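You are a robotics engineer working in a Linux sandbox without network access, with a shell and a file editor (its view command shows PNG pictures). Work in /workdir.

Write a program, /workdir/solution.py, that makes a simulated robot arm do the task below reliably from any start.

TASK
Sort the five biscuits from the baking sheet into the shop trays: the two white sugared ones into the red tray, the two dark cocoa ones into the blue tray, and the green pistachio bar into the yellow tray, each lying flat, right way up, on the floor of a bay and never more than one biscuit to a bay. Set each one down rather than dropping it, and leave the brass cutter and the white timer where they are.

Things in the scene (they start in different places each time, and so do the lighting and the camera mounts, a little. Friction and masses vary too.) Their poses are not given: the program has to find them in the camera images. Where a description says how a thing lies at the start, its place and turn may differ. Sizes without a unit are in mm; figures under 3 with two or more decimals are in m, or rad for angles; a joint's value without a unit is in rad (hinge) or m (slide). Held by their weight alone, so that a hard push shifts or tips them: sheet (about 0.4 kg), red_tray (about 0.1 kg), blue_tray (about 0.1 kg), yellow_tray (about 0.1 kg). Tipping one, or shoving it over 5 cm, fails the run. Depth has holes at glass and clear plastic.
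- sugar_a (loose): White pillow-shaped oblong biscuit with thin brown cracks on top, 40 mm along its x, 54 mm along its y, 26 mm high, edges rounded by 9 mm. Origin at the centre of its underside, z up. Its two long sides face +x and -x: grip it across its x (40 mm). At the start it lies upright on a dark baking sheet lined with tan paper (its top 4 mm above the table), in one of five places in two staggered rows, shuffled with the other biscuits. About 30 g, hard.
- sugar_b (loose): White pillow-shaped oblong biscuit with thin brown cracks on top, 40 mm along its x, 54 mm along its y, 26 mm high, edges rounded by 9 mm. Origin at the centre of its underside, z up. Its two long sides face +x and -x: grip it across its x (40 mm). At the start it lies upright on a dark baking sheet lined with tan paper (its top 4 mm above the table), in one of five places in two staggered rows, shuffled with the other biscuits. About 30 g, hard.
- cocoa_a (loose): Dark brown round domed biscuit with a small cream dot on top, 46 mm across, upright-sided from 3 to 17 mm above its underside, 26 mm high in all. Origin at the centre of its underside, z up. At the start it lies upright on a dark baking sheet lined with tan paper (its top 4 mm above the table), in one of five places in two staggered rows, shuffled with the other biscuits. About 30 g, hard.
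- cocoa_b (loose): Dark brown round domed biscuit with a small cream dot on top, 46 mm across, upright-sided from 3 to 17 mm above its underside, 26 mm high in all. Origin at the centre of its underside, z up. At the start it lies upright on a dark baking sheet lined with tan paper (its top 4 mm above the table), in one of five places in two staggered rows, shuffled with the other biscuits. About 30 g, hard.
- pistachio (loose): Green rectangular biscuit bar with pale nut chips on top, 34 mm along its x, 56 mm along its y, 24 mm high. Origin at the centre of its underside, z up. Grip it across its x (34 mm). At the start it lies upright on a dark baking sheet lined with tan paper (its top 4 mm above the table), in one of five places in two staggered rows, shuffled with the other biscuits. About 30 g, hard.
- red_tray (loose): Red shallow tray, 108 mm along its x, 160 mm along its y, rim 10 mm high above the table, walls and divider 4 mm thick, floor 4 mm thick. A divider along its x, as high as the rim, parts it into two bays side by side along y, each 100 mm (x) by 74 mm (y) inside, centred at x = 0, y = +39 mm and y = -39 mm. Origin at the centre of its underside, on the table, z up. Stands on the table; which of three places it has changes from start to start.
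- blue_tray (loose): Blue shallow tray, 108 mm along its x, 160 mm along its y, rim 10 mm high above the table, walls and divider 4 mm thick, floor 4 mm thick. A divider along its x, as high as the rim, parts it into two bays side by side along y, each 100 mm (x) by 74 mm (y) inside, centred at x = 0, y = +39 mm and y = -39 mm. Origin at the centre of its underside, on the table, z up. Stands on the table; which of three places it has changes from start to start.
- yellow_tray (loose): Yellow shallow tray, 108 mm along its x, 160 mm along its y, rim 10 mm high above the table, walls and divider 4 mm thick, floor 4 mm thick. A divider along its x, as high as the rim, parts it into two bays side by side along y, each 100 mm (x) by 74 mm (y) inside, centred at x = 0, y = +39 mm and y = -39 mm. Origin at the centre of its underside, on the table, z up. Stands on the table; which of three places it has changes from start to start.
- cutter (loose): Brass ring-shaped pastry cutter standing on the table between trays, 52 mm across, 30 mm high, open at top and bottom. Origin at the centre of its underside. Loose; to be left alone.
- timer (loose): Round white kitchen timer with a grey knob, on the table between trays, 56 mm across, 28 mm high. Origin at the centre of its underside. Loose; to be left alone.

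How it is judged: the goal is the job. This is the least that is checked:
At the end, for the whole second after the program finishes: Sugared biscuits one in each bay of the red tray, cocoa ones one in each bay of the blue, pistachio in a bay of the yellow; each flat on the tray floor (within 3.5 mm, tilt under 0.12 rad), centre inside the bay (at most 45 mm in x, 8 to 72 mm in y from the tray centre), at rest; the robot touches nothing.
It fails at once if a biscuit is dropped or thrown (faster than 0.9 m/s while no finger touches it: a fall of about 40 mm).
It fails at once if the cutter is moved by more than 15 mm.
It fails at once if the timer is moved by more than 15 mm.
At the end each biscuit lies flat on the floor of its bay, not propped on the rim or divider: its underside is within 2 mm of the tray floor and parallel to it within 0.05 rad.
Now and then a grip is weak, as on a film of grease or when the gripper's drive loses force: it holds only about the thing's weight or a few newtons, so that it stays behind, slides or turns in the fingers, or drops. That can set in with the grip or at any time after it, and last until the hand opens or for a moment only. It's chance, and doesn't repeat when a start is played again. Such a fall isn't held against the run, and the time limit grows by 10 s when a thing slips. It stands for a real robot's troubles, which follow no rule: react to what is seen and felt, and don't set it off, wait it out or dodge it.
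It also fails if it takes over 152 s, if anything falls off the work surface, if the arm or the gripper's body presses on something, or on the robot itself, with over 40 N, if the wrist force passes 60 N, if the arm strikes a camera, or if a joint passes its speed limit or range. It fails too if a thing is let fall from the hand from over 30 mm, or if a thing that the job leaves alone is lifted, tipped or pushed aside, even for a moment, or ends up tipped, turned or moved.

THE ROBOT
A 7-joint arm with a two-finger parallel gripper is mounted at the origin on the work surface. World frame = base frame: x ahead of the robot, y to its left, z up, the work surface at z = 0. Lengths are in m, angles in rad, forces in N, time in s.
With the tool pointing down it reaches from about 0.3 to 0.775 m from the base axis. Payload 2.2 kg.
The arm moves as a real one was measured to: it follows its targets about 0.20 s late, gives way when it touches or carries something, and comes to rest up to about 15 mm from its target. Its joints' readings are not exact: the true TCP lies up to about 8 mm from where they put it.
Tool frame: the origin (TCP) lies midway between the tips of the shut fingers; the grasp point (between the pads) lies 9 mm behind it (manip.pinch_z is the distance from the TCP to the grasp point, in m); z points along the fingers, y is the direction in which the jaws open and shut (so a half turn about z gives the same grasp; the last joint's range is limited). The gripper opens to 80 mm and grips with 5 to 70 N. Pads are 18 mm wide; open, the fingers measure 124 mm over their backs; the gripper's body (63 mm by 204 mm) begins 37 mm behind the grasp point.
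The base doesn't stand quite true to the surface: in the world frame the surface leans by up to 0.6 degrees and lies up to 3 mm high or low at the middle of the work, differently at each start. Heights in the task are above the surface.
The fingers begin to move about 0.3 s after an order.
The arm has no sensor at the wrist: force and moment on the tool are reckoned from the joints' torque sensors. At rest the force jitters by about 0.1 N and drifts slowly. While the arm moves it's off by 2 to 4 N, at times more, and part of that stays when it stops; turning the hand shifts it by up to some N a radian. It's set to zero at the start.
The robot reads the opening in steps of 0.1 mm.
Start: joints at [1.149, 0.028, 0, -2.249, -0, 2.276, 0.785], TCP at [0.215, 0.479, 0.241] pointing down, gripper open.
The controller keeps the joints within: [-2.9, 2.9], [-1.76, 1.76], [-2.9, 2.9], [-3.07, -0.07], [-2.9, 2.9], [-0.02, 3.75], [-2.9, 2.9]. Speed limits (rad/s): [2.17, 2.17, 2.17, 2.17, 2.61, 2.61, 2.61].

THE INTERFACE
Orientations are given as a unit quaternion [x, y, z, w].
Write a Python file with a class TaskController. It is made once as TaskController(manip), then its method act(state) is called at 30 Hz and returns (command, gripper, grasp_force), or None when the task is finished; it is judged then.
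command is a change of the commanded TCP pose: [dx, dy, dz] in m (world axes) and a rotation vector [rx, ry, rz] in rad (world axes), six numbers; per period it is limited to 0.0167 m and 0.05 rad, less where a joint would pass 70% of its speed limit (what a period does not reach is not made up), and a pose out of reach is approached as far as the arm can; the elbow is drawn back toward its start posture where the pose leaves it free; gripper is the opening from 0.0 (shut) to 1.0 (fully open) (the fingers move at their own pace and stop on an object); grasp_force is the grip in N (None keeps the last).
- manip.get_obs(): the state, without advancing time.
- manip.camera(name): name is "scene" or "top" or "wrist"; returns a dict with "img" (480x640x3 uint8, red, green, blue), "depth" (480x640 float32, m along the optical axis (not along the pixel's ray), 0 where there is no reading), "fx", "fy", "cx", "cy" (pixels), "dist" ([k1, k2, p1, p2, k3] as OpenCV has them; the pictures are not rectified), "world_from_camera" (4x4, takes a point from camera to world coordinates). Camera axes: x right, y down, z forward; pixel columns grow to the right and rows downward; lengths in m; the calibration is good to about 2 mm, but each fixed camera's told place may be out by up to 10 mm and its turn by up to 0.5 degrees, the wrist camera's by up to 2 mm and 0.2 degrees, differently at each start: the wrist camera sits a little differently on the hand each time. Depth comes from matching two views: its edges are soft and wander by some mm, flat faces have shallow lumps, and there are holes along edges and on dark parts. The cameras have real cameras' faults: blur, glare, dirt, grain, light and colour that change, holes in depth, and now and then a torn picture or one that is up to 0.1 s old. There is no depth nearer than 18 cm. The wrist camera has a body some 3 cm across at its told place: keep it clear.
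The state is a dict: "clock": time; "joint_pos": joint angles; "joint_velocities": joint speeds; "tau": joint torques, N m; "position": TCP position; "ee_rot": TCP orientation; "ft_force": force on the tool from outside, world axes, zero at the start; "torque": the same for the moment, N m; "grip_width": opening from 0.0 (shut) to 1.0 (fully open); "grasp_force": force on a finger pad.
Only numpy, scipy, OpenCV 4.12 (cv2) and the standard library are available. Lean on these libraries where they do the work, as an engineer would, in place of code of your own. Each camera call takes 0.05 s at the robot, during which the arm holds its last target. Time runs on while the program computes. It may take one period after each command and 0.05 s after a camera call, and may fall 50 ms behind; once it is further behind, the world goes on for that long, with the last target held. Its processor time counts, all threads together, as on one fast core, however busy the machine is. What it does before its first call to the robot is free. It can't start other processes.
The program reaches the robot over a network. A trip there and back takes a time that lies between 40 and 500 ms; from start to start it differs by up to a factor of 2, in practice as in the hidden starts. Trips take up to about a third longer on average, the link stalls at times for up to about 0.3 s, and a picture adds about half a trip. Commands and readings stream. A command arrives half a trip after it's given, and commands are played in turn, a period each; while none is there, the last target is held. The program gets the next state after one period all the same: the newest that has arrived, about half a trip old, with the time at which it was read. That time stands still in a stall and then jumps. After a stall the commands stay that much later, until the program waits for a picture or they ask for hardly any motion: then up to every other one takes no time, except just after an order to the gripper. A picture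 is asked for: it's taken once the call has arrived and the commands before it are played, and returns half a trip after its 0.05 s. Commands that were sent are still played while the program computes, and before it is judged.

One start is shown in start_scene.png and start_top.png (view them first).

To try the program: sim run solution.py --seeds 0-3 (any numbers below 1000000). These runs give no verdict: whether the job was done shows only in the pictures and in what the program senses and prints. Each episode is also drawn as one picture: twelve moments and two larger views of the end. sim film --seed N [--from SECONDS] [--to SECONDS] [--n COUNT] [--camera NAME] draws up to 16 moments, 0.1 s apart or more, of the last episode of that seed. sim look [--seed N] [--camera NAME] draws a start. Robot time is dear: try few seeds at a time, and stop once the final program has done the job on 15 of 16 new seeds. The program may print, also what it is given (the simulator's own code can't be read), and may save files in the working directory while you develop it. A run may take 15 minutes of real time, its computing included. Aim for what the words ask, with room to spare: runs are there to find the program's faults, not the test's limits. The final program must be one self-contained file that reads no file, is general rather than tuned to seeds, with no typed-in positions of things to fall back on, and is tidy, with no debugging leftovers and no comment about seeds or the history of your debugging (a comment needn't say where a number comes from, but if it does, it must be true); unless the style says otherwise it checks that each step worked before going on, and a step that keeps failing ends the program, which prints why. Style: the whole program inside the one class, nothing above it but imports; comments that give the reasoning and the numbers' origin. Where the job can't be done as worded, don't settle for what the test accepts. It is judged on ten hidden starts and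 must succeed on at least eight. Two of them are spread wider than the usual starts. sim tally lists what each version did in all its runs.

View /workdir/start_scene.png

View /workdir/start_top.png

```bash
cd /workdir; ls -la; sim --help; sim run --help; sim look --help; sim film --help; nproc; python3 -V
```

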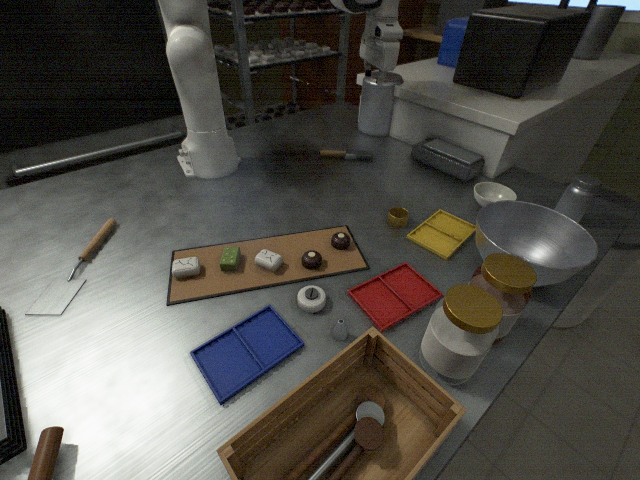

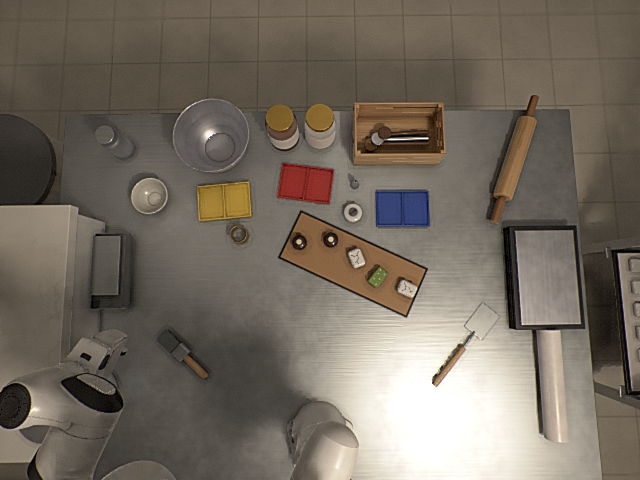

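```text
total 996
drwxr-xr-x  3 agent agent   4096 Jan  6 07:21 .
drwxr-xr-x 23 root  root    4096 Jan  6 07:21 ..
drwxr-xr-x  2 agent agent   4096 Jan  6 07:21 pics
-rw-r--r--  1 agent agent 588333 Jan  1  1970 start_scene.png
-rw-r--r--  1 agent agent 415892 Jan  1  1970 start_top.png
usage: sim [-h] {run,look,film,tally} ...

positional arguments:
  {run,look,film,tally}

options:
  -h, --help            show this help message and exit
usage: sim run [-h] [--seeds SEEDS] [--film] program

positional arguments:
  program

options:
  -h, --help     show this help message and exit
  --seeds SEEDS
  --film
usage: sim look [-h] [--seed SEED] [--camera CAMERA]

options:
  -h, --help       show this help message and exit
  --seed SEED
  --camera CAMERA
usage: sim film [-h] [--seed SEED] [--from START] [--to STOP] [--n N]
                [--camera CAMERA]

options:
  -h, --help       show this help message and exit
  --seed SEED
  --from START
  --to STOP
  --n N
  --camera CAMERA
4
Python 3.13.15
```

```bash
cd /workdir; for s in 1 2 3 4 5 6; do sim look --seed $s --camera top; done; sim look --seed 1 --camera wrist; ls pics; sim tally
```

```text
picture: /workdir/pics/look_1.png
picture: /workdir/pics/look_2.png
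picture: /workdir/pics/look_3.png
picture: /workdir/pics/look_4.png
picture: /workdir/pics/look_5.png
picture: /workdir/pics/look_6.png
picture: /workdir/pics/look_7.png
look_1.png
look_2.png
look_3.png
look_4.png
look_5.png
look_6.png
look_7.png
no runs yet
```

```bash
cd /workdir; python3 -c "
import cv2,numpy as np
ims=[cv2.imread(f'pics/look_{i}.png') for i in range(1,7)]
print(ims[0].shape)
cv2.imwrite('m.png',np.vstack([np.hstack(ims[:3]),np.hstack(ims[3:])]))"
```

View /workdir/m.png

View /workdir/pics/look_7.png

```text
(480, 640, 3)
```

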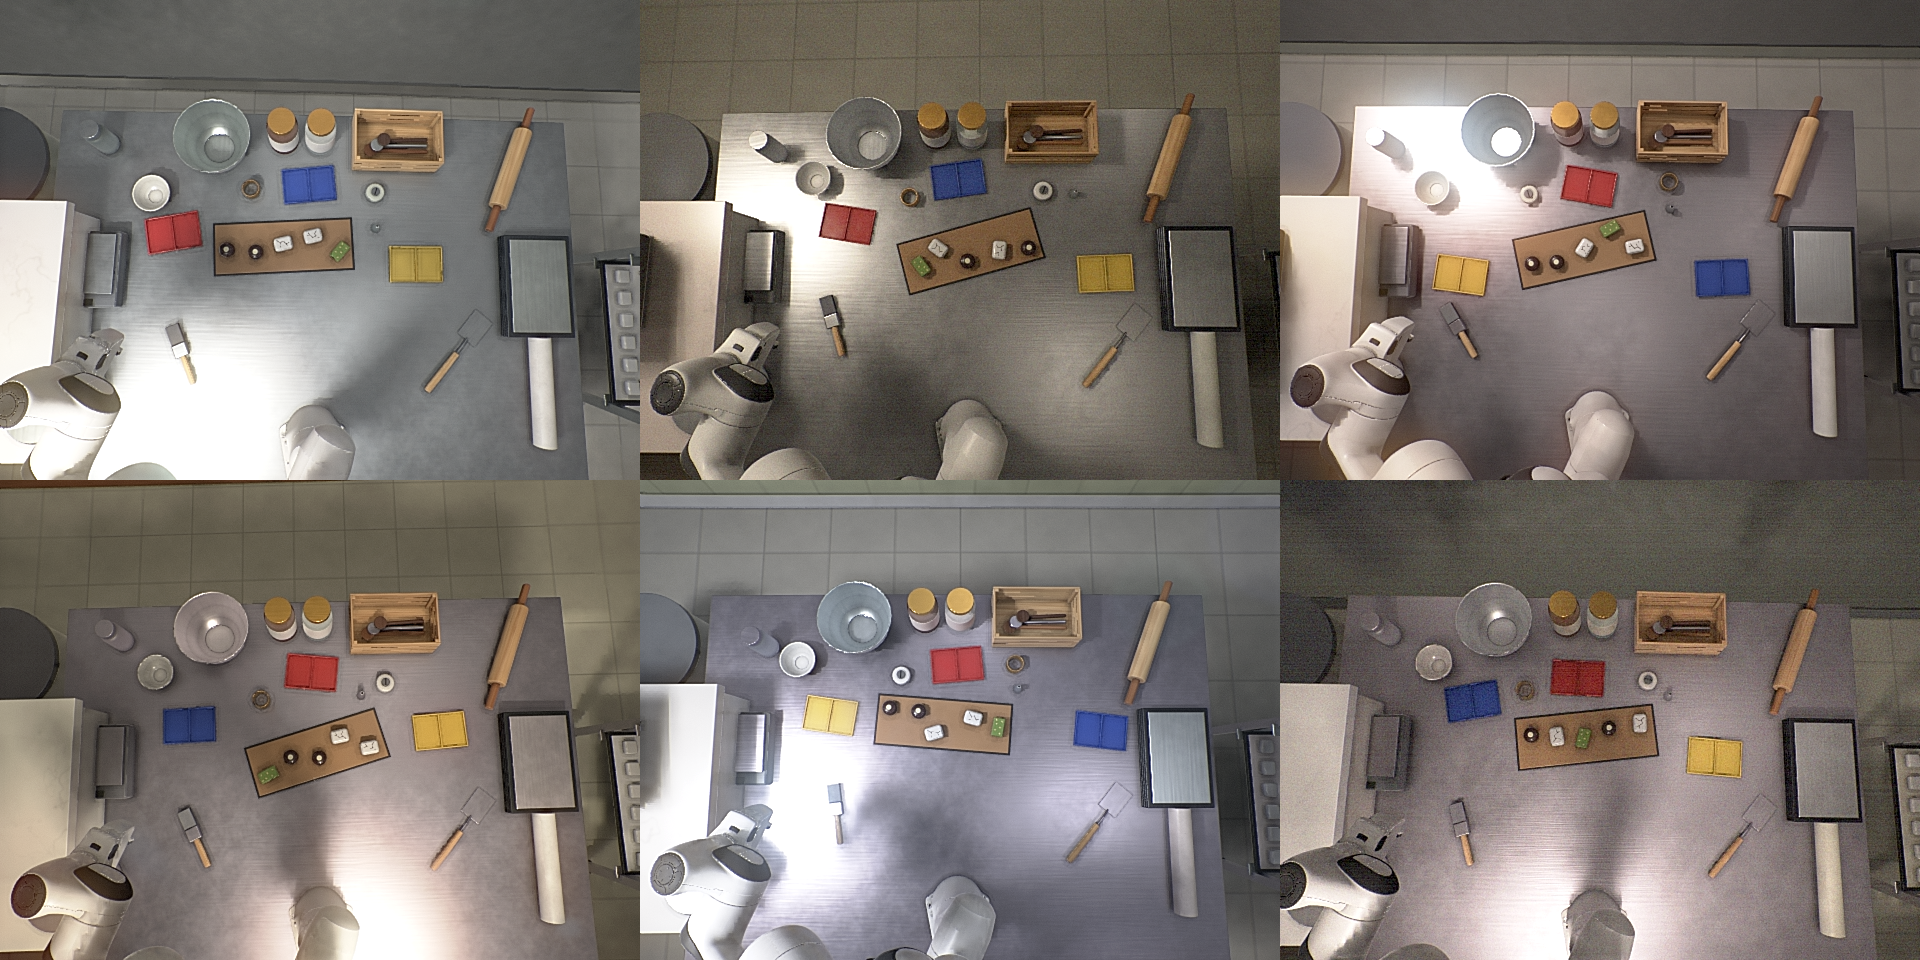

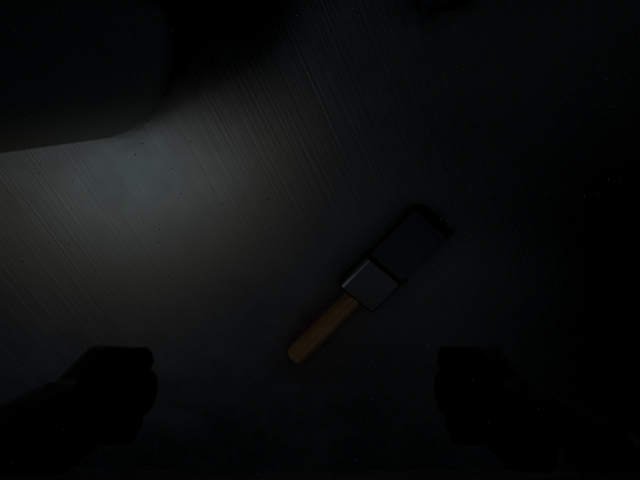

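```bash
cd /workdir; mkdir -p data; cat > probe.py <<'E'
import numpy as np, pickle, time, os
from scipy.spatial.transform import Rotation as R
class TaskController:
    def __init__(s, m):
        s.m=m; s.log=[]; s.pics=[]; s.g=s.run(); s.grip=1.0
        print([a for a in dir(m) if not a.startswith('_')], m.pinch_z)
    def act(s, st):
        s.st=st
        try: c=next(s.g)
        except StopIteration:
            pickle.dump((s.log,s.pics),open(f'/workdir/data/p_{int(time.time()*10)}.pkl','wb')); return None
        s.log.append((dict(st),s.p.copy(),s.r.as_quat()))
        return c,s.grip,20
    def pic(s,n):
        c=s.m.camera(n); s.pics.append((n,c,dict(s.m.get_obs())))
    def move(s,p,r,T):
        p0,r0=s.p,s.r; n=int(T*30); rv=(r*r0.inv()).as_rotvec(); 
        for i in range(1,n+1):
            u=i/n; u=u*u*(3-2*u)
            q=p0+(np.array(p)-p0)*u; rr=R.from_rotvec(rv*u)*r0
            c=np.r_[q-s.p,(rr*s.r.inv()).as_rotvec()]; s.p,s.r=q,rr
            yield c
    def wait(s,T):
        for i in range(int(T*30)): yield np.zeros(6)
    def run(s):
        print(s.st)
        s.p=np.array(s.st['position']); s.r=R.from_quat(s.st['ee_rot'])
        for n in ['top','scene','wrist']: s.pic(n)
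        down=lambda a: R.from_euler('z',a)*R.from_quat([1,0,0,0])
        for p,a,T in [([.42,0,.25],0,2.5),([.42,0.0,.14],0,1),([.5,0.3,.14],0,1.5),([.6,0,.14],0,1.5),([.45,-.3,.14],0,1.5),([.45,0,.14],0.8,1.5),([.45,0,.07],0.8,1)]:
            yield from s.move(p,down(a),T); yield from s.wait(1.2); s.pic('wrist')
            print(p,np.round(s.st['position']-s.p,4),np.round((R.from_quat(s.st['ee_rot'])*s.r.inv()).as_rotvec(),4),np.round(s.st['ft_force'],2),s.st['clock'])
        s.pic('top')
        s.grip=0.5
        yield from s.wait(1.5); s.pic('wrist')
        s.grip=0.0
        yield from s.wait(1.5); s.pic('wrist')
E
time sim run probe.py --seeds 1-3; ls data
```

```text
seed 1: ran (25.56 s)
  peaks (forces smoothed over 0.04 s; joint_speed as a share of its limit): {'wrist_N': 1.21, 'joint_speed': 0.28}
  printed:
    ['MotionError', 'camera', 'get_obs', 'pinch_z'] 0.0088
    {'clock': 0.0, 'joint_pos': array([ 1.14890023e+00,  2.85126001e-02,  1.00419250e-04, -2.24890177e+00,
            4.07071968e-07,  2.27619496e+00,  7.85398929e-01]), 'joint_velocities': array([-0.00179305,  0.00025799,  0.00216474,  0.00174092,  0.00121872,
            0.00144756,  0.00096746]), 'tau': array([-2.27525101e-01, -2.91803694e+01, -1.88235114e-01,  2.10121338e+01,
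            4.84397930e-01,  2.29706659e+00,  2.30106726e-02]), 'position': array([0.21486404, 0.47882977, 0.24064093]), 'ee_rot': array([ 8.39464387e-01,  5.43414364e-01, -5.12686029e-04,  3.29991259e-04]), 'ft_force': array([0., 0., 0.]), 'torque': array([ 0.00252793, -0.00578379,  0.00171119]), 'grasp_force': 0.0, 'grip_width': 1.000136645962733}
    [0.42, 0, 0.25] [-0.0059 -0.0001 -0.0015] [-0.0128  0.007  -0.0081] [-5.73  2.43 -0.29] 4.1833
    [0.42, 0.0, 0.14] [-0.0026  0.0001 -0.0011] [-0.013   0.0139 -0.0068] [-6.78  0.7   1.69] 6.5667
    [0.5, 0.3, 0.14] [-0.0032 -0.002  -0.0016] [ 0.0123 -0.0042  0.0073] [-6.9   0.74  0.99] 9.45
    [0.6, 0, 0.14] [-0.0037 -0.0001 -0.0013] [-0.012  -0.011  -0.0069] [-4.69 -1.51 -0.31] 12.3333
    [0.45, -0.3, 0.14] [ 0.0013  0.0001 -0.0054] [ 0.0034  0.0173 -0.0067] [-5.73  1.23 -0.25] 15.2167
    [0.45, 0, 0.14] [ 0.0026  0.0021 -0.0042] [ 0.0105  0.0185 -0.0197] [-1.44  1.12  0.36] 18.1
    [0.45, 0, 0.07] [-0.005   0.0007 -0.    ] [ 0.007   0.0122 -0.0042] [-0.67 -1.85 -0.43] 20.4833
seed 2: ran (26.18 s)
  peaks (forces smoothed over 0.04 s; joint_speed as a share of its limit): {'wrist_N': 1.21, 'joint_speed': 0.28}
  printed:
    ['MotionError', 'camera', 'get_obs', 'pinch_z'] 0.0088
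    {'clock': 0.0, 'joint_pos': array([ 1.14890277e+00,  2.84943578e-02,  1.01743630e-04, -2.24890608e+00,
           -1.80447221e-06,  2.27619055e+00,  7.85400607e-01]), 'joint_velocities': array([ 0.00130844,  0.00081679,  0.00123695, -0.00229113,  0.00067041,
           -0.00013476,  0.00049258]), 'tau': array([-3.82208531e-02, -2.94242541e+01, -1.07383084e-02,  2.08922277e+01,
            4.75797646e-01,  2.27604083e+00,  1.90411098e-02]), 'position': array([0.21486198, 0.47882956, 0.24064825]), 'ee_rot': array([ 8.39463406e-01,  5.43415886e-01, -5.08240634e-04,  3.28096569e-04]), 'ft_force': array([0., 0., 0.]), 'torque': array([ 0.00063665,  0.00332145, -0.00180899]), 'grasp_force': 0.0, 'grip_width': 1.000136645962733}
    [0.42, 0, 0.25] [-0.0059 -0.0001 -0.0015] [-0.0127  0.0069 -0.0081] [-0.01 -2.69  1.74] 4.2833
    [0.42, 0.0, 0.14] [-0.0026  0.0001 -0.0011] [-0.013   0.0139 -0.0068] [-2.21 -2.03  2.24] 6.7
    [0.5, 0.3, 0.14] [-0.0032 -0.002  -0.0016] [ 0.0124 -0.0041  0.0073] [-1.74 -3.12 -0.4 ] 9.625
    [0.6, 0, 0.14] [-0.0037 -0.0002 -0.0013] [-0.0122 -0.011  -0.0069] [-1.26 -3.07  0.01] 12.5417
    [0.45, -0.3, 0.14] [ 0.0012  0.0001 -0.0054] [ 0.0032  0.0175 -0.0067] [-1.75 -1.41 -0.17] 15.45
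    [0.45, 0, 0.14] [ 0.0026  0.0021 -0.0042] [ 0.0106  0.0185 -0.0197] [-0.26 -1.13 -1.05] 18.375
    [0.45, 0, 0.07] [-0.0049  0.0007 -0.0002] [ 0.0078  0.0124 -0.0045] [-0.4  -0.98 -1.71] 20.7917
seed 3: ran (25.37 s, 0.05 s of it while the program computed)
  peaks (forces smoothed over 0.04 s; joint_speed as a share of its limit): {'wrist_N': 1.34, 'joint_speed': 0.28}
  printed:
    ['MotionError', 'camera', 'get_obs', 'pinch_z'] 0.0088
    {'clock': 0.0, 'joint_pos': array([ 1.14890122e+00,  2.84957247e-02,  9.96476584e-05, -2.24890585e+00,
            2.86470817e-06,  2.27618866e+00,  7.85401053e-01]), 'joint_velocities': array([ 2.28907245e-04,  1.49539915e-03, -6.31392362e-04, -8.88440016e-04,
            3.42936633e-06, -1.12802365e-03,  2.50468947e-06]), 'tau': array([ 2.32799427e-01, -2.94141314e+01,  2.50749869e-01,  2.08917648e+01,
            4.73357964e-01,  2.27862474e+00,  2.39864816e-02]), 'position': array([0.21486308, 0.47882858, 0.24064747]), 'ee_rot': array([ 8.39465339e-01,  5.43412898e-01, -5.10459457e-04,  3.27450955e-04]), 'ft_force': array([0., 0., 0.]), 'torque': array([-0.00168245, -0.00233891, -0.0035766 ]), 'grasp_force': 0.0, 'grip_width': 1.000136645962733}
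    [0.42, 0, 0.25] [-0.0059 -0.0001 -0.0015] [-0.0128  0.007  -0.0081] [ 0.08 -3.18 -2.14] 4.125
    [0.42, 0.0, 0.14] [-0.0026  0.0001 -0.001 ] [-0.013   0.0139 -0.0068] [ 1.67 -2.22 -1.54] 6.4833
    [0.5, 0.3, 0.14] [-0.0032 -0.002  -0.0016] [ 0.0127 -0.004   0.0073] [-0.94 -1.9  -2.89] 9.3417
    [0.6, 0, 0.14] [-0.0037 -0.0001 -0.0013] [-0.0119 -0.011  -0.0069] [-0.56 -2.84 -3.4 ] 12.275
    [0.45, -0.3, 0.14] [ 0.0013  0.0002 -0.0054] [ 0.0036  0.0172 -0.0067] [-1.35 -2.05 -2.29] 15.1333
    [0.45, 0, 0.14] [ 0.0026  0.0021 -0.0043] [ 0.0105  0.0185 -0.0197] [-0.04  0.47 -0.94] 17.9917
    [0.45, 0, 0.07] [-0.005   0.0007  0.    ] [ 0.0069  0.0121 -0.0041] [-0.68 -1.8   0.04] 20.35
seed 1 drawn, picture: /workdir/pics/film_3_1.png
seed 2 drawn, picture: /workdir/pics/film_3_2.png
seed 3 drawn, picture: /workdir/pics/film_3_3.png
3 run
p_17992202244.pkl
p_17992202264.pkl
p_17992202265.pkl

real	0m47.434s
user	0m0.036s
sys	0m0.004s
```

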